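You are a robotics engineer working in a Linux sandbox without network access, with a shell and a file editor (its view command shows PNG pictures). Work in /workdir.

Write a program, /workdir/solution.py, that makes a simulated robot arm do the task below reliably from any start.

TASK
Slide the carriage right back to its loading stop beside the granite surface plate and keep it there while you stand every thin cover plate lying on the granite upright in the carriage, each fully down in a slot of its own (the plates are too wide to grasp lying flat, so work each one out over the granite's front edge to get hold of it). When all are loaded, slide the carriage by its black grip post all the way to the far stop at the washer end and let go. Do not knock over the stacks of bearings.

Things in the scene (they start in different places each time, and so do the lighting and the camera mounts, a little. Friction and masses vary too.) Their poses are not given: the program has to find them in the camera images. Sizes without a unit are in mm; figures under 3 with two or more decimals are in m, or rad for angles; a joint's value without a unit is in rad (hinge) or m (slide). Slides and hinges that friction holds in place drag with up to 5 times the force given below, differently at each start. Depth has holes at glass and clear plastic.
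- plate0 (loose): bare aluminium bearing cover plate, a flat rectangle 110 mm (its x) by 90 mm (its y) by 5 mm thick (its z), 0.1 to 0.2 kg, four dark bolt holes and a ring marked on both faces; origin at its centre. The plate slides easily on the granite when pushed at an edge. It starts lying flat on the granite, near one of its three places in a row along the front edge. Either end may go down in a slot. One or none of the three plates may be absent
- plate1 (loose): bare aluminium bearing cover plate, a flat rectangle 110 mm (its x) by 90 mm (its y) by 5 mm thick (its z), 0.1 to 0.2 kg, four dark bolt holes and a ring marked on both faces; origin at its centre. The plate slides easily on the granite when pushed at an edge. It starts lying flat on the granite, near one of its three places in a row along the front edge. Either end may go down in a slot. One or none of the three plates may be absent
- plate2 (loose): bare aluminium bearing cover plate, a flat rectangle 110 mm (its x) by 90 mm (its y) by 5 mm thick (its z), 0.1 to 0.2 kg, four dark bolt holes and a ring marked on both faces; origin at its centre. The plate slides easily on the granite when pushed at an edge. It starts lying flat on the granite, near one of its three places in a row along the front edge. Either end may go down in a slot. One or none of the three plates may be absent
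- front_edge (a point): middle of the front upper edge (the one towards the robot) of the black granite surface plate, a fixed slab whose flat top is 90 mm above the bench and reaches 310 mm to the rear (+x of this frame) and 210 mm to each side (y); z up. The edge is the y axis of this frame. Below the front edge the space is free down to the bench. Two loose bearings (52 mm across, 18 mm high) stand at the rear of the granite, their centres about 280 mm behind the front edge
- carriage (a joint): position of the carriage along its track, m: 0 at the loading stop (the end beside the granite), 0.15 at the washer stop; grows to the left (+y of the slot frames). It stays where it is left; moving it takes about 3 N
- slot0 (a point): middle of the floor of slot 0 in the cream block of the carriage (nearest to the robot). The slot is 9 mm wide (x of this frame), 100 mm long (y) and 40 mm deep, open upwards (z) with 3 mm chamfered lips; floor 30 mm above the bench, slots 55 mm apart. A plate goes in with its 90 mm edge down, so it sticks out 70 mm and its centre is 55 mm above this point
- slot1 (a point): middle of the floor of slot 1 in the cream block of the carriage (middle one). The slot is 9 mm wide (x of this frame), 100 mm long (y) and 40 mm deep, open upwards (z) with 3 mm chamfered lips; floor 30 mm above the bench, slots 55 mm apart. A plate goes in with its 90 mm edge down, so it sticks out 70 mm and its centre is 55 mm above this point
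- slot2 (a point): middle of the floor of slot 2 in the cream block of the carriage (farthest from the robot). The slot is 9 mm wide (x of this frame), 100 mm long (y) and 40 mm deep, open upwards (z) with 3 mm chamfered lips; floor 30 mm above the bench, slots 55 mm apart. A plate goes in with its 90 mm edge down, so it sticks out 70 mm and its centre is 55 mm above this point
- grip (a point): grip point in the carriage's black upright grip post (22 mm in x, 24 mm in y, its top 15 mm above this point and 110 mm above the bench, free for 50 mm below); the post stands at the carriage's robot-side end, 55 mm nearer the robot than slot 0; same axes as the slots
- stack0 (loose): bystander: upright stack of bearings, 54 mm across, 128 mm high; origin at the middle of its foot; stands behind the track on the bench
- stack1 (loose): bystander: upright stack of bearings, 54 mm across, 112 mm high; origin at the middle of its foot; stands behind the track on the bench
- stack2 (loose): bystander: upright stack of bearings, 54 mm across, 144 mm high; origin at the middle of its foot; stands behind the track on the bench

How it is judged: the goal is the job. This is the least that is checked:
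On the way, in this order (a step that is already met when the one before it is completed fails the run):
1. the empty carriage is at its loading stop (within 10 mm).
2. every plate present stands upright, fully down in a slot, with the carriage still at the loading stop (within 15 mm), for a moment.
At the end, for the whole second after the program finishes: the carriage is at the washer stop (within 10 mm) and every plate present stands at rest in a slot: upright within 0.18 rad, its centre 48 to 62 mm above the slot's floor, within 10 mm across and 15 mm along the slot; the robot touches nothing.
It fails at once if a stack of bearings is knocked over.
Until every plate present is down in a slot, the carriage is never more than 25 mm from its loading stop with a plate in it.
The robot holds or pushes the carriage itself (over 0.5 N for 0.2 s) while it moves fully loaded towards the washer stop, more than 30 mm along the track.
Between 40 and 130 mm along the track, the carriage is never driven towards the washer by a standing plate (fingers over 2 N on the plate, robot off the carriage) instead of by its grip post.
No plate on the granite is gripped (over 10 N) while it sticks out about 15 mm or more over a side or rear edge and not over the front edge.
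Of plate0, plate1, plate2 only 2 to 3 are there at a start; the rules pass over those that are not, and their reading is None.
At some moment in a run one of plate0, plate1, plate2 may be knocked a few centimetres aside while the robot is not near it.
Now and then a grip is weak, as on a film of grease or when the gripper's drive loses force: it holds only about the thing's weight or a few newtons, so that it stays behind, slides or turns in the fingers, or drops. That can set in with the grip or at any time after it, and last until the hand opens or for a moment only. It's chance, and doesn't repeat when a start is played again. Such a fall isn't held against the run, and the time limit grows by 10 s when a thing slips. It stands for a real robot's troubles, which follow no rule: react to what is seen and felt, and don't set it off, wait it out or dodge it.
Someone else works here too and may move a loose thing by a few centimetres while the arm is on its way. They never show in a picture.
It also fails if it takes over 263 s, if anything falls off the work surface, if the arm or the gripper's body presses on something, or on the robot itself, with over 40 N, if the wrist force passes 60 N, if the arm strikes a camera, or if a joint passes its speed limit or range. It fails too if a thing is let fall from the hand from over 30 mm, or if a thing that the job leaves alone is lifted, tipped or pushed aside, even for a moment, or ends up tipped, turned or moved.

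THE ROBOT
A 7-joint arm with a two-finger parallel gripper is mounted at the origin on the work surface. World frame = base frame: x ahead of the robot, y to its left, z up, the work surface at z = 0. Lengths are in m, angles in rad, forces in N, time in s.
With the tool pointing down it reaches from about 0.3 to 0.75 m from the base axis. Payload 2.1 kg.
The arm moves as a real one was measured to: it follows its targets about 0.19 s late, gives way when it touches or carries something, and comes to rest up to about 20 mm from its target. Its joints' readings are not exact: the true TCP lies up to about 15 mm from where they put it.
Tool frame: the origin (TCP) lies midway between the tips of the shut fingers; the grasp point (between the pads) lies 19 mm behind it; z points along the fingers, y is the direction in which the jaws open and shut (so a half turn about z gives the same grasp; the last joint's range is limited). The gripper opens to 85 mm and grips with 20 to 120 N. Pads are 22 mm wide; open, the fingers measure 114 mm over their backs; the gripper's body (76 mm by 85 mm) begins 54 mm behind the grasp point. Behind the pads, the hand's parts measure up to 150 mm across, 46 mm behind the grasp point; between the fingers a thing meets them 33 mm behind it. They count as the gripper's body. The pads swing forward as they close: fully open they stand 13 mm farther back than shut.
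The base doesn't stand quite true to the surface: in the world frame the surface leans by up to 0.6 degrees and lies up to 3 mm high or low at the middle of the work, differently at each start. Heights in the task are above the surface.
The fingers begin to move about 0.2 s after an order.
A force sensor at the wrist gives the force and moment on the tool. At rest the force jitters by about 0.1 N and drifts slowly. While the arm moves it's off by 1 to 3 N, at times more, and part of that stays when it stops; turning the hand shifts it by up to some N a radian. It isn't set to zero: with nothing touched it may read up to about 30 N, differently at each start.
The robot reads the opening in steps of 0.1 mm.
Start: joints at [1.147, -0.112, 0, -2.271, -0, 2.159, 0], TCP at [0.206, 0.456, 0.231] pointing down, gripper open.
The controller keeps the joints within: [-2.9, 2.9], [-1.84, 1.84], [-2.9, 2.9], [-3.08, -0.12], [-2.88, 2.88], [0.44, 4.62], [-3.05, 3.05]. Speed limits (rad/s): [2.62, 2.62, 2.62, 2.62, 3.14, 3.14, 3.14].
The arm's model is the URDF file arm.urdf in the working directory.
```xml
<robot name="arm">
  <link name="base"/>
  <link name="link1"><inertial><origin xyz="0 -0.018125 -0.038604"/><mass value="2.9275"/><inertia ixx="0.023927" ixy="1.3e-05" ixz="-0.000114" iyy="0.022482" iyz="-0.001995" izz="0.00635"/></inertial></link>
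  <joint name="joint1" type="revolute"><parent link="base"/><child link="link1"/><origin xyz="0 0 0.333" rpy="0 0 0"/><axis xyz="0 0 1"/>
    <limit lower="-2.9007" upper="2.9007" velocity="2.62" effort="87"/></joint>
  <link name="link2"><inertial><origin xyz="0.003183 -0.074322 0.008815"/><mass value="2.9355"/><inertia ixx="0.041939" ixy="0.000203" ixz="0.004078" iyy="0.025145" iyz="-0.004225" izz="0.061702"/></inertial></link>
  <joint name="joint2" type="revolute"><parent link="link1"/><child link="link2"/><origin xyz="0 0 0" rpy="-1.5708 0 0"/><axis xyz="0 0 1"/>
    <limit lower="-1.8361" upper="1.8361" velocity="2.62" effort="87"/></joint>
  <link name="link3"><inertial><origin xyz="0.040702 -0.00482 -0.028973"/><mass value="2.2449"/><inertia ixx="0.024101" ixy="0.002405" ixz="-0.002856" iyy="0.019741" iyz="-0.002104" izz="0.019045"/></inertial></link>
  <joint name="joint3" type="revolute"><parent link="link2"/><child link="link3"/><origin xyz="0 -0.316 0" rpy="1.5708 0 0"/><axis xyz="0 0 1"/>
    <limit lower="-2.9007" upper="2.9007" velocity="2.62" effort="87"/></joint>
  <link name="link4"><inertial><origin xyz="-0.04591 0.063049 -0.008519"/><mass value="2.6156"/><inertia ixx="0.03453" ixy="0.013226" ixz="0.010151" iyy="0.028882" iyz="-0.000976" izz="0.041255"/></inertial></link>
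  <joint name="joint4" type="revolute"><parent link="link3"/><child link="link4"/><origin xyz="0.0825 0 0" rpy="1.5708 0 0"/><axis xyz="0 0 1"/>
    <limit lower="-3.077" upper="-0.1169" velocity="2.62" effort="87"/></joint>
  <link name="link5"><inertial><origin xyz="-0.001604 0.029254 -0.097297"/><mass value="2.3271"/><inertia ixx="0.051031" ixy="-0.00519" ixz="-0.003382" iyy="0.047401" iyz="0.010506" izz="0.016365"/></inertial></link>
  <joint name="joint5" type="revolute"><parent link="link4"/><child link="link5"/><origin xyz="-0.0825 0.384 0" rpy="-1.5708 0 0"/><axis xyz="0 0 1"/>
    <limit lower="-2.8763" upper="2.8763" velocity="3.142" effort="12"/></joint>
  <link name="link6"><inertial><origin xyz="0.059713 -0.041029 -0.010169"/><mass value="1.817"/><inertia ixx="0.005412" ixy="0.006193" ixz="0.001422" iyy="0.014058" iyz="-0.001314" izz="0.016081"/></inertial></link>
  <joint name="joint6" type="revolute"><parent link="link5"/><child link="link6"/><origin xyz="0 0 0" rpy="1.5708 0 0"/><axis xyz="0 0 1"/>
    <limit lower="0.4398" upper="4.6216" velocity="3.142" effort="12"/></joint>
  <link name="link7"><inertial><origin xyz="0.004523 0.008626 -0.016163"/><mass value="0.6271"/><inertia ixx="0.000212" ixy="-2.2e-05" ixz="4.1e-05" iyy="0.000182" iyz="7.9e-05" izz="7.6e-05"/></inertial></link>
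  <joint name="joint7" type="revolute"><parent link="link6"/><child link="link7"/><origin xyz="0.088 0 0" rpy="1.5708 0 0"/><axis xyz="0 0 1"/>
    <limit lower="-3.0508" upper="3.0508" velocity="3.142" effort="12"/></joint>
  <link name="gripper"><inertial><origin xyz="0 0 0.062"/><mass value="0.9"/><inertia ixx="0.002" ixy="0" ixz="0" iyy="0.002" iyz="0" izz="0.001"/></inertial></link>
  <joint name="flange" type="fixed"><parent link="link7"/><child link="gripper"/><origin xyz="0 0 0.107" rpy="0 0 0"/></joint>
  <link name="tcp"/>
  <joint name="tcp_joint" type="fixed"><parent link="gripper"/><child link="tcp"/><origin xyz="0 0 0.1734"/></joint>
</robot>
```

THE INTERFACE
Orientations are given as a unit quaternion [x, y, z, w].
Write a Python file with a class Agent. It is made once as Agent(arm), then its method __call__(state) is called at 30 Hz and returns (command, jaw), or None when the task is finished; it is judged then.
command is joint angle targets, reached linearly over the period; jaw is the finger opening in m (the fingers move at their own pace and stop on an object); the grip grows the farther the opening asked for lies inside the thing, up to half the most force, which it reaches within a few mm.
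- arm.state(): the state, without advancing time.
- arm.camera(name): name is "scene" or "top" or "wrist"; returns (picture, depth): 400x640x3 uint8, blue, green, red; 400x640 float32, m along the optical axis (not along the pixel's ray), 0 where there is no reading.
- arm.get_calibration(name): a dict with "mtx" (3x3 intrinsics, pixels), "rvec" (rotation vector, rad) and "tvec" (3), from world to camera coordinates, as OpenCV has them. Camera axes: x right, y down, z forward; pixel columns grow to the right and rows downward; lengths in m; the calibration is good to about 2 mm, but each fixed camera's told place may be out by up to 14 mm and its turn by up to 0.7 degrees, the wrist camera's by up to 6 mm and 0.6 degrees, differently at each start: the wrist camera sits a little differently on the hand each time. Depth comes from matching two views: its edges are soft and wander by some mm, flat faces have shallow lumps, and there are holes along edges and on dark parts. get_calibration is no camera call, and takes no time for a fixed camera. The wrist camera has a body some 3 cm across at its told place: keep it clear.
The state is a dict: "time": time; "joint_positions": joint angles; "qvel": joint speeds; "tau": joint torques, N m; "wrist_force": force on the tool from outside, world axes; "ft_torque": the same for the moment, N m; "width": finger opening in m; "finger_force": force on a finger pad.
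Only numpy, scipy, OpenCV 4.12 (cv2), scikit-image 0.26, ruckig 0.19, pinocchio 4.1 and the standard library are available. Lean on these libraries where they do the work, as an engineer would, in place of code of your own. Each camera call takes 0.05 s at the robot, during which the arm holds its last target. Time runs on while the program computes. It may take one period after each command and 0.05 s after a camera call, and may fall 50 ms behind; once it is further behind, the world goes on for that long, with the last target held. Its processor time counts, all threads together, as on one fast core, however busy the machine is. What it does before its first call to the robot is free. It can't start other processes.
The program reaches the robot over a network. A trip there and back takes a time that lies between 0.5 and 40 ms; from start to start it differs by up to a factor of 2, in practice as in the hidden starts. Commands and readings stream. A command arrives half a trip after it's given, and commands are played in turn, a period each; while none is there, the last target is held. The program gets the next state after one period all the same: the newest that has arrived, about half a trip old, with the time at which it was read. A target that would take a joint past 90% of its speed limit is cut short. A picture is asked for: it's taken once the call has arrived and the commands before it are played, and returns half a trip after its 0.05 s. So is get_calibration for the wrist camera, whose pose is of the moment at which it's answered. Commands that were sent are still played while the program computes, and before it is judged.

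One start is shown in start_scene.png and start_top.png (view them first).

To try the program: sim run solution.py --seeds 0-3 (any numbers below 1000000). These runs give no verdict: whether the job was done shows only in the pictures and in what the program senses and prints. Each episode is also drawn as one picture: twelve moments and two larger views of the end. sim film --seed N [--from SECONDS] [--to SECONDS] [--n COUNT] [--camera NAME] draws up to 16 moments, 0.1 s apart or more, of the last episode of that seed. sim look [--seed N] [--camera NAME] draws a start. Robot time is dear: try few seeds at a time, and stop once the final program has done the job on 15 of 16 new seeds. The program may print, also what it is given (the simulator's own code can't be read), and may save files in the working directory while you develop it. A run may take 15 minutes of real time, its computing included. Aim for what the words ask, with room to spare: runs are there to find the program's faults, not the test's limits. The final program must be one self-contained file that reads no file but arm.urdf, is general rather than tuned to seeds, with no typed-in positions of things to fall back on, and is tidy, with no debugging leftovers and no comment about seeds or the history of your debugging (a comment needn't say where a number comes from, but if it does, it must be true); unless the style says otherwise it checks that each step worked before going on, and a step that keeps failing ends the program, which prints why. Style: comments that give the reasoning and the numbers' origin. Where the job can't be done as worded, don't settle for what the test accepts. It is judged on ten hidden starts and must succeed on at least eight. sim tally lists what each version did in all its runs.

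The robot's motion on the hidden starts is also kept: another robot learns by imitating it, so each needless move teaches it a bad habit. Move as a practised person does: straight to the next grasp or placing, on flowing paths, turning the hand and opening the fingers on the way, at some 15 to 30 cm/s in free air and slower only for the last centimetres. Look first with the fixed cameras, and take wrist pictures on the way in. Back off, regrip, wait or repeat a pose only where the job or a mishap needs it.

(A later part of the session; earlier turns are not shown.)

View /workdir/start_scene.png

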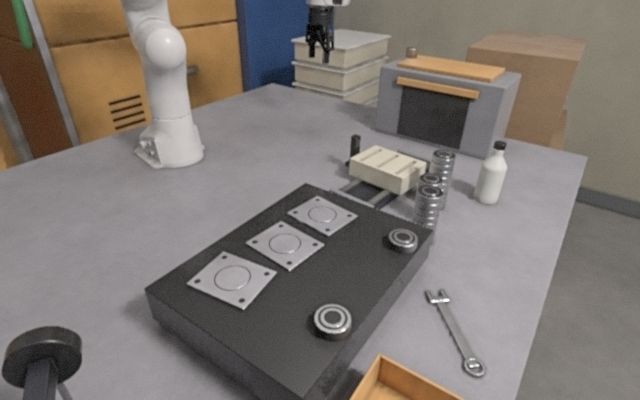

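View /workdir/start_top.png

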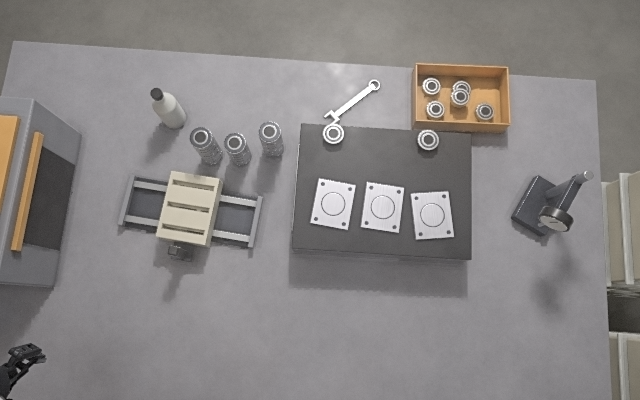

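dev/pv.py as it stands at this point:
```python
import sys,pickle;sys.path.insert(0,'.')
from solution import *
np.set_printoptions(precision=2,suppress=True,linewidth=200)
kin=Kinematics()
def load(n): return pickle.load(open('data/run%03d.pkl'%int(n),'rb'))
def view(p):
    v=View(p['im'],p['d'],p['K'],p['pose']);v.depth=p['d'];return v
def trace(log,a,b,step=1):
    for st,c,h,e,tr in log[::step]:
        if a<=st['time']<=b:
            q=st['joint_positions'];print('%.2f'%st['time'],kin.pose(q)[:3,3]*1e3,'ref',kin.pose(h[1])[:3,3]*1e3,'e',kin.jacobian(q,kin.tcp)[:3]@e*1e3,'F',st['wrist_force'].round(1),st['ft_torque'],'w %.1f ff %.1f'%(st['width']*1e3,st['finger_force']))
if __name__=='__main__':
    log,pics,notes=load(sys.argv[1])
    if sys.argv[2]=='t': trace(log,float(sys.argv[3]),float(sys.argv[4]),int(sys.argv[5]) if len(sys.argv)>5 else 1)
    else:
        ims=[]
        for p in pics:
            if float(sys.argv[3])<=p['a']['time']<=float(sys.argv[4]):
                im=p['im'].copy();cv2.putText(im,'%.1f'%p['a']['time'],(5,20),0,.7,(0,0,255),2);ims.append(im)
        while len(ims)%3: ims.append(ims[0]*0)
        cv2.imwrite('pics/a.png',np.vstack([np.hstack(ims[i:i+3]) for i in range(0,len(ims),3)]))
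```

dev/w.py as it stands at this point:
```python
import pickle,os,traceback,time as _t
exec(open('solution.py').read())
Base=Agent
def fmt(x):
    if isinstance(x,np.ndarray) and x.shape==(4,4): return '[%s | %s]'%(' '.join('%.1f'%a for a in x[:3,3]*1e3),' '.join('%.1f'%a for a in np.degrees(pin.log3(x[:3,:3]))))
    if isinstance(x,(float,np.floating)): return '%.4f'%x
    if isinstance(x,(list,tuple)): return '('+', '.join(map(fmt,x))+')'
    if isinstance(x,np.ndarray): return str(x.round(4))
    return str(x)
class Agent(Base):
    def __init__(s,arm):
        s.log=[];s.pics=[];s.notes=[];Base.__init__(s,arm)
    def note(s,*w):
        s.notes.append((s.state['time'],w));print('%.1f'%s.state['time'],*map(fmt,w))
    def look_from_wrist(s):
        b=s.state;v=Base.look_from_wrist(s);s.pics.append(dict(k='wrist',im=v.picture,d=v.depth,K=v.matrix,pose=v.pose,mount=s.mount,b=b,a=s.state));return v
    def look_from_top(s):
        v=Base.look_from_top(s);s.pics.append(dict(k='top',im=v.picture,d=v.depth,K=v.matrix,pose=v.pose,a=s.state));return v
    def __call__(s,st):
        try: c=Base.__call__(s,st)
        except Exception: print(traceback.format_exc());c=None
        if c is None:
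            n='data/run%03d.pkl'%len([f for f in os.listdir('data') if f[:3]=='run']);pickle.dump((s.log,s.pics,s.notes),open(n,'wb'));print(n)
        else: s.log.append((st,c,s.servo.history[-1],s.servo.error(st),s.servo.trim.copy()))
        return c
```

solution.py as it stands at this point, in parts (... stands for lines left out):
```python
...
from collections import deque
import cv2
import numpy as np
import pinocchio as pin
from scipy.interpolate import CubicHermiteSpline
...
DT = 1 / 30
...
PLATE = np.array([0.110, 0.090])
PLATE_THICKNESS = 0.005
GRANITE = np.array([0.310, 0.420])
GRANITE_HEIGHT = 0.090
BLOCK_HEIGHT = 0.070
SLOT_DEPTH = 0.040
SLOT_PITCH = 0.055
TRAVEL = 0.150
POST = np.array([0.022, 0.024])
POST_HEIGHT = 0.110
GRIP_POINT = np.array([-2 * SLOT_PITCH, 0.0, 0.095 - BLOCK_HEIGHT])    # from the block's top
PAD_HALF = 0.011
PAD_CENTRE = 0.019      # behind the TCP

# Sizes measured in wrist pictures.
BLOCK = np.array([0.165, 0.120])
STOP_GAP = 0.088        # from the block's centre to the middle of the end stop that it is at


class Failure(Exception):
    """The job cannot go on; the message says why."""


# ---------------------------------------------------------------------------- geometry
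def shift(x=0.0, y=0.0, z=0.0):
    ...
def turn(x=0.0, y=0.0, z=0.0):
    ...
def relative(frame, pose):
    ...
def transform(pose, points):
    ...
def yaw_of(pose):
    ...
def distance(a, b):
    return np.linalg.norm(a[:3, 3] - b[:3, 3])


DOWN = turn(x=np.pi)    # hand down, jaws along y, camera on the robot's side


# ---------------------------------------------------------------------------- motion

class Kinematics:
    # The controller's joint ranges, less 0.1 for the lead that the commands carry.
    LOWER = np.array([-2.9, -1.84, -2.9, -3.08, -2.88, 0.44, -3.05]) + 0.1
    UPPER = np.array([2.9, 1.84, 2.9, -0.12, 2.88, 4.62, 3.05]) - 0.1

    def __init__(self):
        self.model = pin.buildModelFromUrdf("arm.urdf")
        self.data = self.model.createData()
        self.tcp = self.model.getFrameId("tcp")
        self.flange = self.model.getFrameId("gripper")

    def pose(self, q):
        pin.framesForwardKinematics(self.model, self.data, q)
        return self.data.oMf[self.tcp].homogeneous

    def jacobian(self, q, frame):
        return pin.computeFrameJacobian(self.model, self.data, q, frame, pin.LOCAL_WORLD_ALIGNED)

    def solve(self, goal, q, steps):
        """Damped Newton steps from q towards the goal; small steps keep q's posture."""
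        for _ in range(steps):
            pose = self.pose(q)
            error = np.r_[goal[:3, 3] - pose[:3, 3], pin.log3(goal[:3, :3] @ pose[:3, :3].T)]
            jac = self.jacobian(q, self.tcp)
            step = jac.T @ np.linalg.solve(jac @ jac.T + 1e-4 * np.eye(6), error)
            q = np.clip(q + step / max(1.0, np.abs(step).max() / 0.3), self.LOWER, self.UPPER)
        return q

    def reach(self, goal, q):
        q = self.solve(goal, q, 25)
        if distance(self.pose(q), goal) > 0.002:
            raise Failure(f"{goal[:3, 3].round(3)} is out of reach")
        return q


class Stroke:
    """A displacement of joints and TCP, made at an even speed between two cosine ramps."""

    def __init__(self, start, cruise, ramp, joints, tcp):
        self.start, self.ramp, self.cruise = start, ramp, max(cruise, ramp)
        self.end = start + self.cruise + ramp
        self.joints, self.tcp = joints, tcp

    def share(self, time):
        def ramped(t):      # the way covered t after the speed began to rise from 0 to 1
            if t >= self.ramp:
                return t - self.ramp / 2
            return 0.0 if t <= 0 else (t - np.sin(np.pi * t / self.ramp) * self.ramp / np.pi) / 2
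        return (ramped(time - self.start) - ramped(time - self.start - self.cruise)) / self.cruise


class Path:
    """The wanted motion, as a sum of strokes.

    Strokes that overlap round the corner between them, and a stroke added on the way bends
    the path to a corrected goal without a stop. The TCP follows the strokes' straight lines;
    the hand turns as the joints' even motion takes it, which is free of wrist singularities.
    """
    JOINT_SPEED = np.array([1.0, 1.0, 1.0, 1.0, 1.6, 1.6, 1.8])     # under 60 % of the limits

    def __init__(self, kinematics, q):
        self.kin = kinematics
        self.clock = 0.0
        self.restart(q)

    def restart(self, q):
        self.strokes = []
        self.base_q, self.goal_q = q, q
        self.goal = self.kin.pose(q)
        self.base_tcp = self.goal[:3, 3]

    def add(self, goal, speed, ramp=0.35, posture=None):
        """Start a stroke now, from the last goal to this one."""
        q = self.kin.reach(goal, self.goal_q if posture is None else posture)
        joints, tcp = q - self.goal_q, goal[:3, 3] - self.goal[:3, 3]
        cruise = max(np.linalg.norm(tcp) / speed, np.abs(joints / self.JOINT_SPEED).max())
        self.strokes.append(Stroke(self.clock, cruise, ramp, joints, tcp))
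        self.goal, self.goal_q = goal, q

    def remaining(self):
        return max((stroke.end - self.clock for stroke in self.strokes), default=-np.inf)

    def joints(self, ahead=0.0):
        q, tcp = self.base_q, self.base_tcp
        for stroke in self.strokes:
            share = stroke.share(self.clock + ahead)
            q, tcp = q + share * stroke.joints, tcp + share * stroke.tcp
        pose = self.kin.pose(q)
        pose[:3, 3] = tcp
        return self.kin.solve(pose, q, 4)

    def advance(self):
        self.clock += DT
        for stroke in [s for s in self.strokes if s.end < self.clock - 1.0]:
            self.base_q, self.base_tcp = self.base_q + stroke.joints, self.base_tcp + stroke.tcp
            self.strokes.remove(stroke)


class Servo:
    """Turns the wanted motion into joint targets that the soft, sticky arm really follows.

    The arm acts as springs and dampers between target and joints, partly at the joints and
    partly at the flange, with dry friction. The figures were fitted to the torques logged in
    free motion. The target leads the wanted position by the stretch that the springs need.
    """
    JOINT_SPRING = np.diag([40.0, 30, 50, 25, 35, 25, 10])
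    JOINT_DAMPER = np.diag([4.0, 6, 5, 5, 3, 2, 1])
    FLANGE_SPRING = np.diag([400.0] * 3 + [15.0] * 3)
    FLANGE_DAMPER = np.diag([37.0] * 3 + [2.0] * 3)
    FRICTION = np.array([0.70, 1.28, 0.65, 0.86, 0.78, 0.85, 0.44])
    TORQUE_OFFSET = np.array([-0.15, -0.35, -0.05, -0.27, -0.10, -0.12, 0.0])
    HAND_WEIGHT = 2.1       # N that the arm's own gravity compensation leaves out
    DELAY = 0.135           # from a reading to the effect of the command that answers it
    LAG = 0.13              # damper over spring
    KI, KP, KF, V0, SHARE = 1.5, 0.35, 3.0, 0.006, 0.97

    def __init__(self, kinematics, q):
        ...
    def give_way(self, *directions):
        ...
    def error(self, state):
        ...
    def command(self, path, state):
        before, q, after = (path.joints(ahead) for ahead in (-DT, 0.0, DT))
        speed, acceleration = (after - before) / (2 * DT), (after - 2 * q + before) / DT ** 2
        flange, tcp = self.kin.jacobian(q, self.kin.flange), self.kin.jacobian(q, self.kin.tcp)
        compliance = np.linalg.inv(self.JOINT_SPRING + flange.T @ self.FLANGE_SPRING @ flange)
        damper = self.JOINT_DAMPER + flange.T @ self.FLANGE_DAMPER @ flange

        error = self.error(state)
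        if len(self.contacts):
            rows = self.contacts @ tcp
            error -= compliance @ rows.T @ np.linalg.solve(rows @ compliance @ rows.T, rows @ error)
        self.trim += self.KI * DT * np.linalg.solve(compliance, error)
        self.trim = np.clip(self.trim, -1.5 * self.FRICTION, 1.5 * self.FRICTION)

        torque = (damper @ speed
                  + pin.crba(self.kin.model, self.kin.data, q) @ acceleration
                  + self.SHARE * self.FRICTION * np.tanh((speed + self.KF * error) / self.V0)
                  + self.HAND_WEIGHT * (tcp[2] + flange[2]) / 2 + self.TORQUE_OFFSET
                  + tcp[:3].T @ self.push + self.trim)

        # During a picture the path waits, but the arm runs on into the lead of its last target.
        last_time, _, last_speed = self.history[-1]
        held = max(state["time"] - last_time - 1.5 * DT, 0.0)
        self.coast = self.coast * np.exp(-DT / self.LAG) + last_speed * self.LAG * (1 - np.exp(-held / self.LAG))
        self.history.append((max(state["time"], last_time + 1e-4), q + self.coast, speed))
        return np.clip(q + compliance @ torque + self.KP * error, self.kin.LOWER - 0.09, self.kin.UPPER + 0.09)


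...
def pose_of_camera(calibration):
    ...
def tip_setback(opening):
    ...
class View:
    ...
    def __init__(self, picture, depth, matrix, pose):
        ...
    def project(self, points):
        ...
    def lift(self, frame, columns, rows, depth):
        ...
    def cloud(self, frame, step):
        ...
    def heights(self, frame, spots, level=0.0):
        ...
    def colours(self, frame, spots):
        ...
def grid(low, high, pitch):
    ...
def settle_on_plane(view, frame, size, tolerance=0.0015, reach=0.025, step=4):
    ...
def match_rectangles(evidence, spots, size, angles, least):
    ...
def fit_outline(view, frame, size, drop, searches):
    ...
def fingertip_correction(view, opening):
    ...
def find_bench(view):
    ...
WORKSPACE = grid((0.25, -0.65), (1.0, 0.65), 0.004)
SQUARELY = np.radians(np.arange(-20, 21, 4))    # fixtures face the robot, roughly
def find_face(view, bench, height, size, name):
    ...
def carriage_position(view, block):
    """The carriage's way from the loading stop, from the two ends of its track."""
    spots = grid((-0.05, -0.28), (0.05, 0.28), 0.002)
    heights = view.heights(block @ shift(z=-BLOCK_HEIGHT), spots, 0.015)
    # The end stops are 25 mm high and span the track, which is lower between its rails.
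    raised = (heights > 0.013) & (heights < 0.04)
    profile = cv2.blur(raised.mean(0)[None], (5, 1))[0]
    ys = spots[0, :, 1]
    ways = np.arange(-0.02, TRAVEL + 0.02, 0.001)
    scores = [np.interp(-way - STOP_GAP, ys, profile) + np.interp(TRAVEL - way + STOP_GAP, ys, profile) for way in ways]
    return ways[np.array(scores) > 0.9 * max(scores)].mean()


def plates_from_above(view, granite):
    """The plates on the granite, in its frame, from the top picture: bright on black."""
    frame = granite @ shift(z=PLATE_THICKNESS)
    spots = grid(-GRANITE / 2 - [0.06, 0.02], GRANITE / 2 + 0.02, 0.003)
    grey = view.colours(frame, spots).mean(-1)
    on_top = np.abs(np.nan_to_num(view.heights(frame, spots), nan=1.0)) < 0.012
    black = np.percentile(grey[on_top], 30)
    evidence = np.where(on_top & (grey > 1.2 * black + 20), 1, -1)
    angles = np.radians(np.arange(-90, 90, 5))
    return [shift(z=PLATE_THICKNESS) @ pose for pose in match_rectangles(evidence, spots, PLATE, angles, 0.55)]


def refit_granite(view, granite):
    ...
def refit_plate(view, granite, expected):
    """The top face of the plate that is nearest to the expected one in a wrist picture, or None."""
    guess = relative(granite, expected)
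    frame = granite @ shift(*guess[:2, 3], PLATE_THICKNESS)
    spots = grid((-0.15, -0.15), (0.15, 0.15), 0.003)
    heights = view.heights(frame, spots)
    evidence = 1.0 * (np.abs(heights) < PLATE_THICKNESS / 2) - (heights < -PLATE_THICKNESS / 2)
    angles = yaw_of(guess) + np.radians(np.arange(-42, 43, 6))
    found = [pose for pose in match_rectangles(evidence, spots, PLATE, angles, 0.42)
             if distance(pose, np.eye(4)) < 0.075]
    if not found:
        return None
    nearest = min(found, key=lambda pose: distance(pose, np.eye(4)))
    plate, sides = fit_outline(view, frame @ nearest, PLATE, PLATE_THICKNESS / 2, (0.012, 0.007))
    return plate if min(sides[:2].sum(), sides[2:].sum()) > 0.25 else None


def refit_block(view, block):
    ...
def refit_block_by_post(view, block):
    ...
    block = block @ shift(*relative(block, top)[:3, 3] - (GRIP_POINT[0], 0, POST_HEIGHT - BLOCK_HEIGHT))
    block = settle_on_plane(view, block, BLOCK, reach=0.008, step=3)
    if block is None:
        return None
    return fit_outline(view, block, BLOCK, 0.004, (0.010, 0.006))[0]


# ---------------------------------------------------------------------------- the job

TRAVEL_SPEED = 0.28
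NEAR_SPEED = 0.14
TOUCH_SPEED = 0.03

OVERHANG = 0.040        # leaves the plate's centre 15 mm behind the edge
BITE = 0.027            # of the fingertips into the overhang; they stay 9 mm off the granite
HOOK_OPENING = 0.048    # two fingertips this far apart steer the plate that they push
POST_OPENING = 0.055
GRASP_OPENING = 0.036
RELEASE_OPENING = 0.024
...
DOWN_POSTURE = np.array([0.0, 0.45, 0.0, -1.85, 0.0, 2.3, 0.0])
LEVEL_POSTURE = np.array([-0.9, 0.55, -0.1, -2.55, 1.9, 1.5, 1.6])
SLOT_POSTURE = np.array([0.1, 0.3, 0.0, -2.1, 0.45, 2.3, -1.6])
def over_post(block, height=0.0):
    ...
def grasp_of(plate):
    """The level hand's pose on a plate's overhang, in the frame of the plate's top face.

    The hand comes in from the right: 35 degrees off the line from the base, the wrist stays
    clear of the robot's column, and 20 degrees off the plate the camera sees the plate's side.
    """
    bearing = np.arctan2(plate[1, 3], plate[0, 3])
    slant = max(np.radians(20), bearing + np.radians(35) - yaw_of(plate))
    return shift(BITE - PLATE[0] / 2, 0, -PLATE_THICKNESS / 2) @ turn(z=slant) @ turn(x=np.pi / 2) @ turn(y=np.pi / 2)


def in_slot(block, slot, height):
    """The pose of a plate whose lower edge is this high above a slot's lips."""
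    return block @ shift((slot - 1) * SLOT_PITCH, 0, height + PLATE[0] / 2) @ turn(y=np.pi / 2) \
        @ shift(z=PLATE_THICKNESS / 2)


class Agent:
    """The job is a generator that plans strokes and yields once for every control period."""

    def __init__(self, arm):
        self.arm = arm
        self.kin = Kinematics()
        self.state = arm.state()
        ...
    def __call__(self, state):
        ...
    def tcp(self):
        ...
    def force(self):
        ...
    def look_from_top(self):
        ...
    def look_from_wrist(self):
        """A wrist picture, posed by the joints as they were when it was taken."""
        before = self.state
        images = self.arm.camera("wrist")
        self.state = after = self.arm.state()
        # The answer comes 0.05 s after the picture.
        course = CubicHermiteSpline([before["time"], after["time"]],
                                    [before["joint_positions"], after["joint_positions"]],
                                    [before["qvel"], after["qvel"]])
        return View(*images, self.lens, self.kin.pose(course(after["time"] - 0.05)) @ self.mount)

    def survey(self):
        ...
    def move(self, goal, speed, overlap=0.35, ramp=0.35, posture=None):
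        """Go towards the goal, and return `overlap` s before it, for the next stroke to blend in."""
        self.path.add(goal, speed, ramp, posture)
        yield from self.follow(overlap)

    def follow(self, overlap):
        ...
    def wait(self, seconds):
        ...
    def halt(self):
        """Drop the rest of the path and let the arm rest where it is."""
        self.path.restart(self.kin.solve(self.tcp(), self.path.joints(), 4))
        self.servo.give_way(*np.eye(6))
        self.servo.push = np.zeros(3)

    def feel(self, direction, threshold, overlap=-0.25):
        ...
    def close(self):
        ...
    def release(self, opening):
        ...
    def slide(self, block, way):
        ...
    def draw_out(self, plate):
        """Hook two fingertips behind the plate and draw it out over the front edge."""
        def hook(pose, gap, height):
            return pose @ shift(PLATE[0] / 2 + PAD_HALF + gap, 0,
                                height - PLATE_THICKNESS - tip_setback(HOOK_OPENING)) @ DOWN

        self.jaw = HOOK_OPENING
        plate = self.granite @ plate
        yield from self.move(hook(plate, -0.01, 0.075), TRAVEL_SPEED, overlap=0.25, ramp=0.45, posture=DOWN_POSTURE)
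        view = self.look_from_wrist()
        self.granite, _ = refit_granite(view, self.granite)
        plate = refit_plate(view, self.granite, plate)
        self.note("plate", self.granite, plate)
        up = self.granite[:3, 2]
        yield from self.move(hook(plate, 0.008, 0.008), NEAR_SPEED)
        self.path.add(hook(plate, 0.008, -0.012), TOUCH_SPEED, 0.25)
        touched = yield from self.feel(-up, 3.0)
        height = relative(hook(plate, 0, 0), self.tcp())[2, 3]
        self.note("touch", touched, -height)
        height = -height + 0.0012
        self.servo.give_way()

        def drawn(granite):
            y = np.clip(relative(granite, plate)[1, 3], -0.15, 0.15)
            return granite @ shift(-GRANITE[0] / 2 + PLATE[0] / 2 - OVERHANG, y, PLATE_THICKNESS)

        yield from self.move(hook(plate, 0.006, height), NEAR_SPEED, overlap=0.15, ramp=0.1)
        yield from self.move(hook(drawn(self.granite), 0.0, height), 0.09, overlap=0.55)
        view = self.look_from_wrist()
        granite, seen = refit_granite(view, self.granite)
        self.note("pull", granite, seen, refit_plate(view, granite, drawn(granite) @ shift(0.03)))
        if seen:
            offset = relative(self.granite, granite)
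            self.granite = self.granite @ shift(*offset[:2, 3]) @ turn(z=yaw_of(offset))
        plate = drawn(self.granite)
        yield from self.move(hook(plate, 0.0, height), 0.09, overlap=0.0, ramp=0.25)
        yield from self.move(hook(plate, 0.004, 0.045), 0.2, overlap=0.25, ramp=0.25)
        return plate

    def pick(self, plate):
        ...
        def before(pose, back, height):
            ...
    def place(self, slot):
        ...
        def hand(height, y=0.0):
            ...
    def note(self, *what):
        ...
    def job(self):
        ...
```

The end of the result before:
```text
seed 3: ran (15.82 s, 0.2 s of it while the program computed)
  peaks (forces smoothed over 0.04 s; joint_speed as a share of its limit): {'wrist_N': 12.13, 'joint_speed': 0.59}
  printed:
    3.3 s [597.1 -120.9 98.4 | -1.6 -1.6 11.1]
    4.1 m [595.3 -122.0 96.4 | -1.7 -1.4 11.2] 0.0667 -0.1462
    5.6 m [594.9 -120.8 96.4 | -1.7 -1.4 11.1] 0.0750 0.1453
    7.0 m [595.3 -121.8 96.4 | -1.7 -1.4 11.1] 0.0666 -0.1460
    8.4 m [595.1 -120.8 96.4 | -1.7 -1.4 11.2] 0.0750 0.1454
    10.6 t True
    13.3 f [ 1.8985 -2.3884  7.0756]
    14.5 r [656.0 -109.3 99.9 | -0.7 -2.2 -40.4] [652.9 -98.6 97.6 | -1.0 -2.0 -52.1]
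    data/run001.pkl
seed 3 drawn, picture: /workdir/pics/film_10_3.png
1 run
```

```bash
cd /workdir; cat > dev/h3.py <<'E'
from pv import *
log,pics,notes=load(0)
for t,w in notes:
    if w[0]=='block':
        p=min(pics,key=lambda p:abs(p['a']['time']-t));v=view(p);b=w[2]@shift(z=-.07)
        P=v.cloud(b,1);P=P[(abs(P[:,0])<.05)&(abs(P[:,2]-.025)<.003)&(abs(P[:,1])>.07)&(abs(P[:,1])<.3)]
        print(np.percentile(P[P[:,1]<0,1],[5,50,95])*1e3,(P[:,1]>0).any() and np.percentile(P[P[:,1]>0,1],[5,50,95])*1e3)
v=view(pics[0]);b=find_face(v,find_bench(v),BLOCK_HEIGHT,BLOCK,'');print(b[:3,3]*1e3)
P=v.cloud(b@shift(z=-.07),1);P=P[abs(P[:,0])<.05]
print([(y,round(1e3*np.median(P[abs(P[:,1]-y/1e3)<.002,2]))) for y in range(-160,212,4) if (abs(P[:,1]-y/1e3)<.002).any()])
E
python dev/h3.py
```

```text
[-85.51 -80.4  -74.27] [103.81 247.48 259.23]
[-85.36 -80.12 -73.93] [ 96.17 101.09 241.16]
[-85.31 -80.08 -73.97] [ 96.12 124.56 238.09]
[586.07 218.04  78.59]
[(-160, 1), (-156, 2), (-152, 7), (-148, 19), (-144, 24), (-140, 24), (-136, 22), (-132, 17), (-128, 13), (-124, 12), (-120, 12), (-116, 12), (-112, 11), (-108, 11), (-104, 11), (-100, 10), (-96, 9), (-92, 9), (-88, 8), (-84, 9), (-80, 8), (-76, 8), (-72, 7), (-68, 8), (-64, 14), (-60, 38), (-56, 61), (-52, 69), (-48, 69), (-44, 68), (-40, 69), (-36, 68), (-32, 67), (-28, 67), (-24, 67), (-20, 66), (-16, 67), (-12, 67), (-8, 68), (-4, 68), (0, 68), (4, 69), (8, 69), (12, 69), (16, 70), (20, 70), (24, 70), (28, 71), (32, 70), (36, 70), (40, 69), (44, 69), (48, 69), (52, 67), (56, 66), (60, 62), (64, 58), (68, 44), (72, 32), (76, 26), (80, 17), (84, 12), (88, 11), (92, 9), (96, 9), (100, 8), (104, 8), (108, 7), (112, 7), (116, 8), (120, 7), (124, 7), (128, 8), (132, 8), (136, 9), (140, 10), (144, 10), (148, 11), (152, 10), (156, 9), (160, 9), (164, 9), (168, 9), (172, 9), (176, 12), (180, 18), (184, 23), (188, 23), (192, 21), (196, 17), (200, 12), (204, 7), (208, 2)]
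```

```bash
cd /workdir; python - <<'E'
s=open('solution.py').read()
s=s[:s.index("# ---------------------------------------------------------------------------- the job")]
s=s.replace("STOP_GAP = 0.088        # from the block's centre to the middle of the end stop that it is at\n","END_STOPS = (-0.080, 0.246)     # their middles, from the block's centre at the loading stop\n")
s=s.replace('''    KI, KP, KF, V0, SHARE = 1.5, 0.35, 3.0, 0.006, 0.97
''','''    # Feedback as firm as the delay allows without hunting, tried out on a model of the arm.
    INTEGRAL_GAIN = 1.5     # 1/s
    PROPORTIONAL_GAIN = 0.35
    UNSTICK_GAIN = 3.0      # 1/s: an error counts as a speed when friction's sign is chosen
''').replace("self.KI *","self.INTEGRAL_GAIN *").replace("self.KP *","self.PROPORTIONAL_GAIN *").replace("self.SHARE * self.FRICTION * np.tanh((speed + self.KF * error) / self.V0)","0.97 * self.FRICTION * np.tanh((speed + self.UNSTICK_GAIN * error) / 0.006)")
a=s.index("    ys = spots[0, :, 1]");b=s.index("def plates_from_above")
s=s[:a]+'''    ways = np.arange(-0.008, TRAVEL + 0.008, 0.001)
    scores = sum(np.interp(stop - ways, spots[0, :, 1], profile) for stop in END_STOPS)
    return ways[scores > 0.9 * scores.max()].mean() if scores.max() > 0.5 else None


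'''+s[b:]
s=s.replace('''"""The carriage's way from the loading stop, from the two ends of its track."""''','''"""The carriage's way from the loading stop, or None if no end of its track is seen."""''')
s=s.replace('''    on_top = np.abs(np.nan_to_num(view.heights(frame, spots), nan=1.0)) < 0.012
    black = np.percentile(grey[on_top], 30)
    evidence = np.where(on_top & (grey > 1.2 * black + 20), 1, -1)
''','''    heights = view.heights(frame, spots)
    on_top = np.abs(heights) < 0.012
    black = np.percentile(grey[on_top], 30)
    evidence = np.where(on_top & (grey > 1.2 * black + 20), 1, -1) * ~(heights > 0.05)     # the arm may hide some
''')
s=s.rstrip()+'''


def refit_held_plate(view, expected, block):
    """The plate in the hand, which may have slid or turned in its own plane; or None.

    The camera sees it edge-on: depth in the plate's middle plane draws its upper edge and its
    near side. They are found as the turn at which the points pile up in the fewest lines.
    """
    middle = expected @ shift(z=-PLATE_THICKNESS / 2)
    points = view.cloud(middle, 1)
    points = points[(np.abs(points) < (0.10, 0.10, 0.0015)).all(1)]
    points = points[transform(relative(block, middle), points)[:, 2] > 0.005]
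    points = np.unique(np.round(points[:, :2] / 0.0007), axis=0) * 0.0007   # even out near and far
    if len(points) < 60:
        return None

    def piles(values):
        return np.convolve(np.bincount(np.round((values + 0.15) / 0.0005).astype(int)), [1, 2, 3, 2, 1], "same")

    def sharpness(angle):
        return sum((piles(values) ** 2.0).sum() for values in (points @ turn(z=angle)[:2, :2]).T)

    angle = max(np.radians(np.arange(-44, 44.1, 0.5)), key=sharpness)
    down, across = (points @ turn(z=angle)[:2, :2]).T
    upper = piles(down).argmax() * 0.0005 - 0.15
    if np.ptp(across[np.abs(down - upper) < 0.002]) < 0.03:
        return None
    near = np.percentile(across[(down > upper - 0.002) & (down < upper + PLATE[0])], 10)
    return expected @ turn(z=angle) @ shift(upper + PLATE[0] / 2, near + PLATE[1] / 2)


'''
open('dev/head.py','w').write(s)
E
cat > dev/p3.py <<'E'
# ---------------------------------------------------------------------------- the job

TRAVEL_SPEED = 0.28
RISE_SPEED = 0.20
NEAR_SPEED = 0.14
PUSH_SPEED = 0.10
TOUCH_SPEED = 0.03

OVERHANG = 0.040        # leaves the plate's centre 15 mm behind the edge
BITE = 0.029            # of the fingertips into the overhang; the rest keeps them off the granite
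HOOK_OPENING = 0.048    # two fingertips this far apart steer the plate that they push
POST_OPENING = 0.055
GRASP_OPENING = 0.036
RELEASE_OPENING = 0.024     # narrow, for the next plate stands 55 mm away
CLEAR_HEIGHT = 0.105        # of the TCP over the block: above standing plates and the stacks
TRIES = 4

# Postures to start the inverse kinematics from. For the level hand the wrist is rolled over,
# since its offset would otherwise hang below the hand and meet the bench.
DOWN_POSTURE = np.array([0.0, 0.45, 0.0, -1.85, 0.0, 2.3, 0.0])
LEVEL_POSTURE = np.array([-0.9, 0.55, -0.1, -2.55, 1.9, 1.5, 1.6])
SLOT_POSTURE = np.array([0.1, 0.3, 0.0, -2.1, 0.45, 2.3, -1.6])


class Mishap(Exception):
    """A try at a plate went wrong in a way that a fresh look may put right."""


def over_post(block, height=0.0):
    """The hand at the post, its jaws along the track: it pushes even if the grip is weak."""
    return block @ shift(*GRIP_POINT) @ shift(z=height - PAD_CENTRE + 0.002) @ DOWN


def tips_at(plate, x, height):
    """The hand pointing down, its fingertips at x along a plate and this high over the granite."""
    return plate @ shift(x, 0, height - PLATE_THICKNESS - tip_setback(HOOK_OPENING)) @ DOWN


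def lying_at(overhang, y):
    """A plate square to the front edge, in the granite's frame; y is kept 15 mm off its sides."""
    room = (GRANITE[1] - PLATE[1]) / 2 - 0.015
    return shift((PLATE[0] - GRANITE[0]) / 2 - overhang, np.clip(y, -room, room), PLATE_THICKNESS)


def overhang_of(lying):
    """How far the middle of a plate's front end sticks out, from its pose on the granite."""
    return -GRANITE[0] / 2 - (lying @ shift(-PLATE[0] / 2))[0, 3]


def can_hook(lying):
    """Two fingertips straighten a plate by some 25 degrees; the rear belongs to the bearings."""
    return abs(yaw_of(lying)) < np.radians(25) and overhang_of(lying) > -0.095


def can_grasp(lying):
    return abs(yaw_of(lying)) < np.radians(12) and overhang_of(lying) > BITE + 0.006


def grasp_of(plate):
    """The level hand's pose on a plate's overhang, in the frame of the plate's top face.

    The hand comes in from the right: 35 degrees off the line from the base, the wrist stays
    clear of the robot's column, and 20 degrees off the plate the camera sees the plate's side.
    """
    bearing = np.arctan2(plate[1, 3], plate[0, 3])
    slant = max(np.radians(20), bearing + np.radians(35) - yaw_of(plate))
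    level = turn(z=slant) @ turn(x=np.pi / 2) @ turn(y=np.pi / 2)
    return shift(BITE - PLATE[0] / 2, 0, -PLATE_THICKNESS / 2) @ level


def in_slot(block, slot, height):
    """The pose of an upright plate whose lower edge is this high above a slot's lips."""
    centre = block @ shift((slot - 1) * SLOT_PITCH, 0, height + PLATE[0] / 2)
    return centre @ turn(y=np.pi / 2) @ shift(z=PLATE_THICKNESS / 2)


class Agent:
    """The job is a generator that plans strokes and yields once for every control period."""

    def __init__(self, arm):
        self.arm = arm
        self.kin = Kinematics()
        self.state = arm.state()
        self.path = Path(self.kin, self.state["joint_positions"])
        self.servo = Servo(self.kin, self.state["joint_positions"])
        self.jaw = self.state["width"]
        self.force_offset = self.state["wrist_force"]
        self.forces = deque(maxlen=12)
        self.script = self.job()

    def __call__(self, state):
        self.state = state
        self.forces.append(state["wrist_force"])
        try:
            if np.linalg.norm(self.force() - self.force_offset) > 42:   # the job needs 25 N; 60 N is the limit
                raise Failure("the hand presses too hard on something")
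            next(self.script)
        except StopIteration:
            return None
        except Failure as failure:
            self.report(f"giving up: {failure}")
            return None
        self.path.advance()
        return self.servo.command(self.path, self.state), self.jaw

    def report(self, message):
        print(f"{self.state['time']:.1f} s: {message}")

    # ---- senses

    def tcp(self):
        return self.kin.pose(self.state["joint_positions"])

    def force(self):
        return np.mean(list(self.forces)[-2:], 0)

    def holds_plate(self):
        return 0.002 < self.state["width"] < 0.010

    def look_from_top(self):
        images = self.arm.camera("top")
        self.state = self.arm.state()
        return View(*images, self.top["mtx"], pose_of_camera(self.top))

    def look_from_wrist(self):
        """A wrist picture, posed by the joints as they were when it was taken."""
        before = self.state
        images = self.arm.camera("wrist")
        self.state = after = self.arm.state()
        course = CubicHermiteSpline([before["time"], after["time"]],
                                    [before["joint_positions"], after["joint_positions"]],
                                    [before["qvel"], after["qvel"]])
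        taken = after["time"] - 0.054       # measured by passing a plate in both directions
        return View(*images, self.lens, self.kin.pose(course(taken)) @ self.mount)

    def look_at_plate(self, expected):
        """A plate and the granite in a new wrist picture, and whether the front edge is in it."""
        view = self.look_from_wrist()
        granite, edge_seen = refit_granite(view, self.granite)
        plate = None if granite is None else refit_plate(view, granite, expected)
        if plate is None:
            raise Mishap("the plate is not where it was")
        return plate, granite, edge_seen

    def survey(self):
        """Calibrate the wrist camera on the fingertips, and find everything from the top."""
        wrist = self.arm.get_calibration("wrist")
        self.lens, told = wrist["mtx"], relative(self.tcp(), pose_of_camera(wrist))
        self.mount = fingertip_correction(View(*self.arm.camera("wrist"), self.lens, told), self.jaw) @ told
        self.top = self.arm.get_calibration("top")
        for _ in range(TRIES):
            view = self.look_from_top()
            bench = find_bench(view)
            self.granite_from_top = find_face(view, bench, GRANITE_HEIGHT, GRANITE, "granite")
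            block = find_face(view, bench, BLOCK_HEIGHT, BLOCK, "carriage")
            way = carriage_position(view, block)
            self.plates = plates_from_above(view, self.granite_from_top)
            if way is not None and len(self.plates) in (2, 3):
                return block, way
        raise Failure("the top camera does not show the track's ends and two or three plates")

    # ---- motion

    def move(self, goal, speed, overlap=0.35, ramp=0.35, posture=None):
        """Go towards the goal, and return `overlap` s before it, for the next stroke to blend in."""
        self.path.add(goal, speed, ramp, posture)
        while self.path.remaining() > overlap:
            yield

    def probe(self, goal, speed, direction, threshold, overlap=-0.25, ramp=0.25):
        """Like move, but halts if something resists in this direction; tells whether it did."""
        rest = np.median(self.forces, 0)
        for _ in self.move(goal, speed, overlap, ramp):
            if (rest - self.force()) @ direction > threshold:
                self.halt()
                return True
            yield
        return False

    def halt(self):
        """Drop the rest of the path and let the arm rest where it is."""
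        self.path.restart(self.kin.solve(self.tcp(), self.path.joints(), 4))
        self.servo.give_way(*np.eye(6))
        self.servo.push = np.zeros(3)

    def rise(self):
        """Start straight up, to where the hand is clear of everything on the work."""
        self.servo.give_way()
        height = self.block[2, 3] + CLEAR_HEIGHT - self.path.goal[2, 3]
        if height > 0.005:
            yield from self.move(shift(z=height) @ self.path.goal, RISE_SPEED, overlap=0.25, ramp=0.3)

    def close(self):
        """Shut the fingers until they have stopped on something, or on each other."""
        self.jaw = 0.0
        start, widths = self.state["width"], deque(maxlen=3)
        for _ in range(60):
            widths.append(self.state["width"])
            if widths[0] < start - 0.002 and np.ptp(widths) < 0.0003:
                return
            yield

    def open(self, opening):
        """Open the fingers until they are well off what they held."""
        self.jaw = opening
        for _ in range(60):
            if self.state["width"] > opening - 0.012:
                return
            yield
        raise Failure("the fingers do not open")

    # ---- the carriage

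    def push_carriage(self, along, way, rest):
        """Move the held post along the track until it is stopped; returns how far it went.

        The drag may be 3 to 15 N, so it is measured on the way: the arm is told to exert it,
        which keeps the hand upright, and the stop is a force clearly above it.
        """
        self.halt()
        start = self.path.goal
        self.path.add(shift(*along * max(way - 0.008, 0.0)) @ start, NEAR_SPEED, 0.4)
        creeping, drags, push = False, [], 0.0
        while True:
            if not creeping and self.path.remaining() < 0.4:
                self.path.add(shift(*along * (way + 0.06)) @ start, TOUCH_SPEED, 0.3)
                creeping = True
            resistance = (rest - self.force()) @ along
            # If a weak grip is forced open, the post trails behind the TCP.
            gone = (self.tcp() - start)[:3, 3] @ along - max(self.state["width"] - POST[1], 0) / 2
            near_stop = gone > way - 0.012
            if gone > 0.003 and not near_stop:
                drags.append(resistance)
            drag = np.median(drags) if drags else 15.0
            stopped = resistance > (drag + 7 if near_stop else 28)
            if stopped or self.path.remaining() < -0.3:
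                self.halt()
                return gone, stopped and near_stop
            push += 0.25 * (np.clip(resistance, 0, drag + 2) - push)
            self.servo.push = push * along
            yield

    def slide(self, block, way):
        """From above the post, slide the carriage by about `way` on to a stop, and let go there."""
        sign, way = np.sign(way), abs(way)
        for _ in range(TRIES):
            self.jaw = POST_OPENING
            if (yield from self.probe(over_post(block), NEAR_SPEED, -block[:3, 2], 8.0, overlap=0.15, ramp=0.35)):
                problem = "the fingers do not get down beside the post"
            else:
                rest = np.median(self.forces, 0)
                yield from self.close()
                problem = "the post is not between the fingers"
                if abs(self.state["width"] - POST[1]) < 0.005:
                    start = self.tcp()
                    gone, at_stop = yield from self.push_carriage(sign * block[:3, 1], way, rest)
                    block = shift(*(self.tcp() - start)[:3, 3]) @ block
                    way -= gone
                    problem = None if at_stop else "the carriage does not reach its stop"
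                yield from self.open(POST_OPENING)
            if problem is None:
                return block
            self.report(problem)
            self.servo.give_way()
            yield from self.move(over_post(block, 0.075), RISE_SPEED, overlap=0.0)
            block = self.find_post(block)
        raise Failure(problem)

    def approach_post(self, block):
        yield from self.rise()
        self.path.add(over_post(block, 0.08), TRAVEL_SPEED, 0.45, DOWN_POSTURE)
        self.jaw = POST_OPENING
        while self.path.remaining() > 0.25:
            yield

    def find_post(self, block):
        for _ in range(TRIES):
            seen = refit_block_by_post(self.look_from_wrist(), block)
            if seen is not None:
                return seen
        raise Failure("the wrist camera does not show the grip post")

    # ---- the plates

    def hover_over(self, lying):
        """Come in over a plate, near enough to the front edge to have both in the picture."""
        above = self.granite @ shift(*lying[:2, 3], PLATE_THICKNESS) @ turn(z=np.clip(yaw_of(lying), -0.3, 0.3))
        self.jaw = HOOK_OPENING
        yield from self.move(tips_at(above, 0.015, 0.085), TRAVEL_SPEED, overlap=0.3, ramp=0.45,
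                             posture=DOWN_POSTURE)
        plate, granite, edge_seen = self.look_at_plate(self.granite @ lying)
        if not edge_seen and can_hook(relative(granite, plate)):
            raise Mishap("the granite's front edge is not in the picture")
        self.granite = granite
        return plate

    def touch_down(self, plate, x, height):
        """Set the fingertips on a surface this high; returns by how much it was felt to be higher."""
        down = -plate[:3, 2]
        if not (yield from self.probe(tips_at(plate, x, height + 0.008), NEAR_SPEED, down, 6.0, 0.3, 0.35)):
            yield from self.probe(tips_at(plate, x, height - 0.010), TOUCH_SPEED, down, 3.0)
        return (tips_at(plate, x, height) - self.tcp())[:3, 3] @ down

    def straighten(self, plate):
        """Press on a plate that lies askew or far back, and drag it to where it can be hooked."""
        lying = relative(self.granite, plate)
        goal = self.granite @ lying_at(-0.045, np.clip(lying[1, 3], -0.12, 0.12))
        grip = turn(z=-yaw_of(lying) / 2)       # shares the turn between the two sides of the wrist
        excess = yield from self.touch_down(plate @ grip, 0.0, PLATE_THICKNESS)
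        if abs(excess) > 0.006:
            raise Mishap("the fingertips do not come down on the plate")
        self.servo.give_way(plate[:3, 2])
        self.servo.push = -8.0 * plate[:3, 2]
        steps = 1 + int(abs(yaw_of(lying)) / 0.2)   # short strokes keep the turn slow
        for share in np.linspace(0, 1, steps + 1)[1:]:
            pose = shift(*(1 - share) * (plate - goal)[:3, 3]) @ goal @ turn(z=(1 - share) * yaw_of(lying))
            yield from self.move(tips_at(pose @ grip, 0.0, PLATE_THICKNESS + excess), 0.06, ramp=0.3, overlap=0.3)
        yield from self.move(self.path.goal, 0.06, overlap=0.3)
        self.halt()
        yield from self.rise()
        return relative(self.granite, goal)

    def draw_out(self, plate):
        """Hook two fingertips behind the plate and draw it out over the front edge."""
        behind, gap = PLATE[0] / 2 + PAD_HALF, 0.009
        excess = yield from self.touch_down(plate, behind + gap, 0.0)
        # A second look, since a plate pushed off its centre would turn and could topple off.
        moved = relative(plate, self.look_at_plate(plate)[0])
        if abs(excess) > 0.004 or np.abs(moved[:2, 3]).max() > 0.007 or abs(yaw_of(moved)) > 0.12:
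            raise Mishap("the fingertips did not come down squarely behind the plate")
        height = excess + 0.0012        # off the granite, but well within the plate's 5 mm
        drawn = self.granite @ lying_at(OVERHANG, relative(self.granite, plate)[1, 3])
        self.servo.give_way()
        self.path.add(tips_at(plate, behind + gap, height), NEAR_SPEED, 0.1)
        if (yield from self.probe(tips_at(drawn, behind, height), PUSH_SPEED, -drawn[:3, 0], 12.0, 0.05, 0.4)):
            raise Mishap("the plate does not slide")
        yield from self.move(tips_at(drawn, behind + 0.004, 0.045), RISE_SPEED, overlap=0.25, ramp=0.25)
        return drawn

    def pick(self, plate):
        """Swing the hand level in front of the plate, take it by the overhang and lift it.

        Returns the plate's pose in the tool frame.
        """
        def hand(back, height):
            return plate @ shift(z=height) @ grasp @ shift(z=-back)

        grasp = grasp_of(plate)
        self.jaw = GRASP_OPENING
        yield from self.move(hand(0.068, 0.075), TRAVEL_SPEED, overlap=0.2, ramp=0.5, posture=LEVEL_POSTURE)
        plate, granite, edge_seen = self.look_at_plate(plate)
        if edge_seen and not can_grasp(relative(granite, plate)):
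            raise Mishap("the plate does not stick out far enough")
        yield from self.move(hand(0.052, 0.0), NEAR_SPEED, overlap=0.3)
        blocked = yield from self.probe(hand(0.0, 0.0), PUSH_SPEED, self.path.goal[:3, 2], 6.0, 0.1, 0.35)
        if not blocked:
            self.servo.give_way(plate[:3, 2])
            yield from self.close()
        self.servo.give_way()
        if not self.holds_plate():
            yield from self.open(GRASP_OPENING)
            yield from self.move(hand(0.06, 0.0), NEAR_SPEED, overlap=0.2)
            raise Mishap("the fingers did not get the plate")
        yield from self.move(hand(0.0, 0.075), RISE_SPEED, overlap=0.3, ramp=0.3)
        return np.linalg.inv(grasp)

    def lower_into(self, slot, held):
        """Lower the held plate through a slot's lips until it is stopped."""
        def hand(height):
            return in_slot(self.block, slot, height) @ np.linalg.inv(held)

        down = -self.block[:3, 2]
        yield from self.move(hand(0.007), PUSH_SPEED, overlap=0.2)
        if (yield from self.probe(hand(-0.008), TOUCH_SPEED, down, 5.0, overlap=0.25)):
            return
        self.servo.give_way(*np.eye(3))     # from here on the slot guides the plate
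        if (yield from self.probe(hand(0.004 - SLOT_DEPTH), 0.08, down, 6.0, overlap=0.25)):
            return
        if not (yield from self.probe(hand(-0.010 - SLOT_DEPTH), TOUCH_SPEED, down, 4.0)):
            self.halt()

    def place(self, slot, held):
        """Carry the plate to a slot and let go once a picture shows it fully down.

        Returns the carriage's way from the loading stop in that picture, if it can be told.
        """
        # 52 mm over the lips the plate swings in above the post.
        above = in_slot(self.block @ shift(y=-0.012), slot, 0.052) @ np.linalg.inv(held)
        yield from self.move(above, TRAVEL_SPEED, overlap=0.15, ramp=0.5, posture=SLOT_POSTURE)
        for attempt in range(TRIES + 2):
            view = self.look_from_wrist()
            hand = view.pose @ np.linalg.inv(self.mount)
            block = refit_block(view, self.block)
            self.block = self.block if block is None else block
            plate = refit_held_plate(view, hand @ held, self.block)
            if plate is not None:
                off = relative(in_slot(self.block, slot, -SLOT_DEPTH), plate)
                if abs(off[0, 3]) < 0.004 and abs(off[1, 3]) < 0.010 and abs(yaw_of(off)) < 0.07:
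                    return carriage_position(view, self.block)
            if not self.holds_plate():
                raise Mishap("the plate slipped out of the fingers")
            if plate is None or block is None:
                self.report("the picture does not show both plate and carriage")
                continue
            held = relative(hand, plate)
            depth = SLOT_DEPTH * -1 + off[0, 3] * -1 - abs(np.sin(yaw_of(off))) * PLATE[1] / 2
            if depth < 0.008:
                self.report("the plate is not fully down; lifting it to aim again")
                self.servo.give_way()
                yield from self.move(shift(z=0.014 - depth) @ self.path.goal, PUSH_SPEED, overlap=0.1)
            yield from self.lower_into(slot, held)
        raise Failure(f"the plate does not go down into slot {slot}")

    def load(self, lying, slot):
        """One try at bringing a plate from this pose on the granite into the slot."""
        if can_grasp(lying):
            plate = self.granite @ lying
        else:
            plate = yield from self.hover_over(lying)
            if not can_hook(relative(self.granite, plate)):
                self.report("the plate lies badly; straightening it")
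                plate = yield from self.hover_over((yield from self.straighten(plate)))
                if not can_hook(relative(self.granite, plate)):
                    raise Mishap("the plate still lies badly")
            plate = yield from self.draw_out(plate)
        held = yield from self.pick(plate)
        way = yield from self.place(slot, held)
        self.jaw = RELEASE_OPENING
        yield
        self.plates = plates_from_above(self.look_from_top(), self.granite_from_top)    # while the fingers start
        yield from self.open(RELEASE_OPENING)
        return way

    def look_again(self):
        """Take the arm out of the top camera's way, to the carriage, and find the plates anew."""
        yield from self.rise()
        aside = self.block @ shift(z=CLEAR_HEIGHT + 0.02) @ DOWN
        if distance(self.path.goal, aside) > 0.1:
            yield from self.move(aside, TRAVEL_SPEED, overlap=0.0, ramp=0.5, posture=DOWN_POSTURE)
        self.plates = plates_from_above(self.look_from_top(), self.granite_from_top)

    def fill(self, slot):
        """Load the plate nearest to the carriage, so that none is carried over another."""
        for _ in range(TRIES):
            if not self.plates:
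                yield from self.look_again()
            if not self.plates:
                raise Failure("a plate is neither on the granite nor in a slot, and cannot be picked up elsewhere")
            yield from self.rise()
            try:
                return (yield from self.load(max(self.plates, key=lambda lying: lying[1, 3]), slot))
            except Mishap as mishap:
                self.report(mishap)
                self.plates = []
        raise Failure(f"no plate got into slot {slot} in {TRIES} tries")

    def job(self):
        self.block, way = self.survey()
        count = len(self.plates)
        yield from self.approach_post(self.block)
        block = self.find_post(self.block)
        # What the top camera is out by at the carriage holds roughly at the granite too.
        self.granite = shift(*(block - self.block)[:3, 3]) @ self.granite_from_top
        self.block = loading = yield from self.slide(block, -max(way, 0.001))

        for slot in reversed(range(count)):     # far slots first: no plate passes over another
            way = yield from self.fill(slot)
            if way is not None and way > 0.008:
                self.report("the carriage has left its loading stop")
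                yield from self.approach_post(loading @ shift(y=way))
                self.block = loading = yield from self.slide(loading @ shift(y=way), -way)

        yield from self.approach_post(loading)
        washer = yield from self.slide(loading, TRAVEL)
        self.servo.give_way()
        yield from self.move(over_post(washer, 0.08), RISE_SPEED, overlap=-0.1)
        self.report(f"done: {count} plates stand in the carriage at the washer stop")
E
cat dev/head.py dev/p3.py > solution.py
cat > dev/w.py <<'E'
import pickle,os,traceback,time as _t
exec(open('solution.py').read())
Base=Agent
def fmt(x):
    if isinstance(x,np.ndarray) and x.shape==(4,4): return '[%s | %s]'%(' '.join('%.1f'%a for a in x[:3,3]*1e3),' '.join('%.1f'%a for a in np.degrees(pin.log3(x[:3,:3]))))
    if isinstance(x,(float,np.floating)): return '%.4f'%x
    if isinstance(x,(list,tuple)): return '('+', '.join(map(fmt,x))+')'
    if isinstance(x,np.ndarray): return str(x.round(4))
    return str(x)
ME=[]
_held=refit_held_plate
def refit_held_plate(view,e,b):
    r=_held(view,e,b);s=ME[0]
    s.note('held',r is not None and relative(e,r),'slot',r is not None and relative(in_slot(b,s.slot,-.04),r));s.pics[-1]['held']=(e,b,r);return r
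class Agent(Base):
    def __init__(s,arm):
        s.log=[];s.pics=[];s.notes=[];ME.append(s);s.weak=False;s.lines=[];Base.__init__(s,arm)
    def note(s,*w):
        s.notes.append((s.state['time'],w));s.lines.append(' '.join(['%.1f'%s.state['time'],*map(fmt,w)]))
    def report(s,m): s.note('!!',str(m));Base.report(s,m)
    def look_from_wrist(s):
        b=s.state;v=Base.look_from_wrist(s);s.pics.append(dict(k='wrist',im=v.picture,d=v.depth,K=v.matrix,pose=v.pose,mount=s.mount,b=b,a=s.state));return v
    def look_from_top(s):
        v=Base.look_from_top(s);s.pics.append(dict(k='top',im=v.picture,d=v.depth,K=v.matrix,pose=v.pose,a=s.state));return v
    def look_at_plate(s,e):
        r=Base.look_at_plate(s,e);l=relative(r[1],r[0]);s.note('plate',relative(e,r[0]),'overhang %.1f yaw %.1f'%(overhang_of(l)*1e3,np.degrees(yaw_of(l))),r[2]);s.pics[-1]['plate']=r;return r
    def touch_down(s,*a):
        r=yield from Base.touch_down(s,*a);s.note('touch',r);return r
    def push_carriage(s,a,w,rest):
        r=yield from Base.push_carriage(s,a,w,rest);s.note('slide',w,r,rest-s.force());return r
    def find_post(s,b):
        r=Base.find_post(s,b);s.note('post',relative(b,r),'mount',s.mount[:3,3]);return r
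    def place(s,slot,h):
        s.slot=slot;r=yield from Base.place(s,slot,h);s.note('way',r);return r
    def __call__(s,st):
        weak=s.jaw==0 and len(s.log)>25 and all(l[1][1]==0 for l in s.log[-22:]) and st['finger_force']<45
        if weak!=s.weak: s.weak=weak;s.note('!! weak' if weak else 'weak ends',st['finger_force'],st['width'])
        try: c=Base.__call__(s,st)
        except Exception: print(traceback.format_exc());c=None
        if c is None:
            k=2
            while True:
                try: f=open('data/run%03d.pkl'%k,'xb');break
                except FileExistsError: k+=1
            pickle.dump((s.log,s.pics,s.notes),f);f.close();open('data/run%03d.txt'%k,'w').write('\n'.join(s.lines)+'\n');print('run',k,[l for l in s.lines if '!! weak' in l])
        else: s.log.append((st,c,s.servo.history[-1],s.servo.error(st),s.servo.trim.copy()))
        return c
E
cat > dev/h4.py <<'E'
from pv import *
import time
log,pics,notes=load(0)
helds=[w[-1] for t,w in notes if w[0]=='grasped'];blocks=[w[-1] for t,w in notes if w[0]=='block']
ps=[p for p in pics if p['k']=='wrist' and any(abs(p['a']['time']-t)<.2 for t in(16.8,18.9,30.8,32.3,44.9,46.8))]
for i,p in enumerate(ps):
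    v=view(p);T=p['pose']@np.linalg.inv(p['mount']);P=T@helds[i//2];b=refit_block(v,blocks[i//2]);t=time.time();r=refit_held_plate(v,P,b);t=time.time()-t
    o=relative(P,r);o2=relative(in_slot(b,2-i//2,-.04),r);print(o[:3,3]*1e3,np.degrees(yaw_of(o)),o2[:3,3]*1e3,np.degrees(yaw_of(o2)),carriage_position(v,b),t)
E
python dev/h4.py
```

```text
[3.49 1.31 0.  ] 0.5000000000000001 [-93.35  -5.1    1.06] 2.1113049669723227 -0.0029999999999999996 0.04969382286071777
[3.49 1.51 0.  ] 0.5 [-0.66  0.11  2.19] 0.6661363767318753 -0.0019999999999999996 0.02821207046508789
[2.97 5.65 0.  ] 5.5 [-88.08  -7.78  -2.58] 5.537323774208912 -0.0019999999999999996 0.030242919921875
[2.91 5.84 0.  ] 6.000000000000001 [-35.83   4.78   2.22] 6.242359358001209 -0.0019999999999999996 0.029952049255371094
[4.49 0.97 0.  ] 0.5 [-87.13 -13.26  -3.52] 0.7782294376888996 -0.0019999999999999996 0.03071427345275879
[ 4.5  0.9 -0. ] 5.737356673222731e-17 [-0.38 -1.12  0.45] -0.002971764154159376 -0.0015 0.026419639587402344
```

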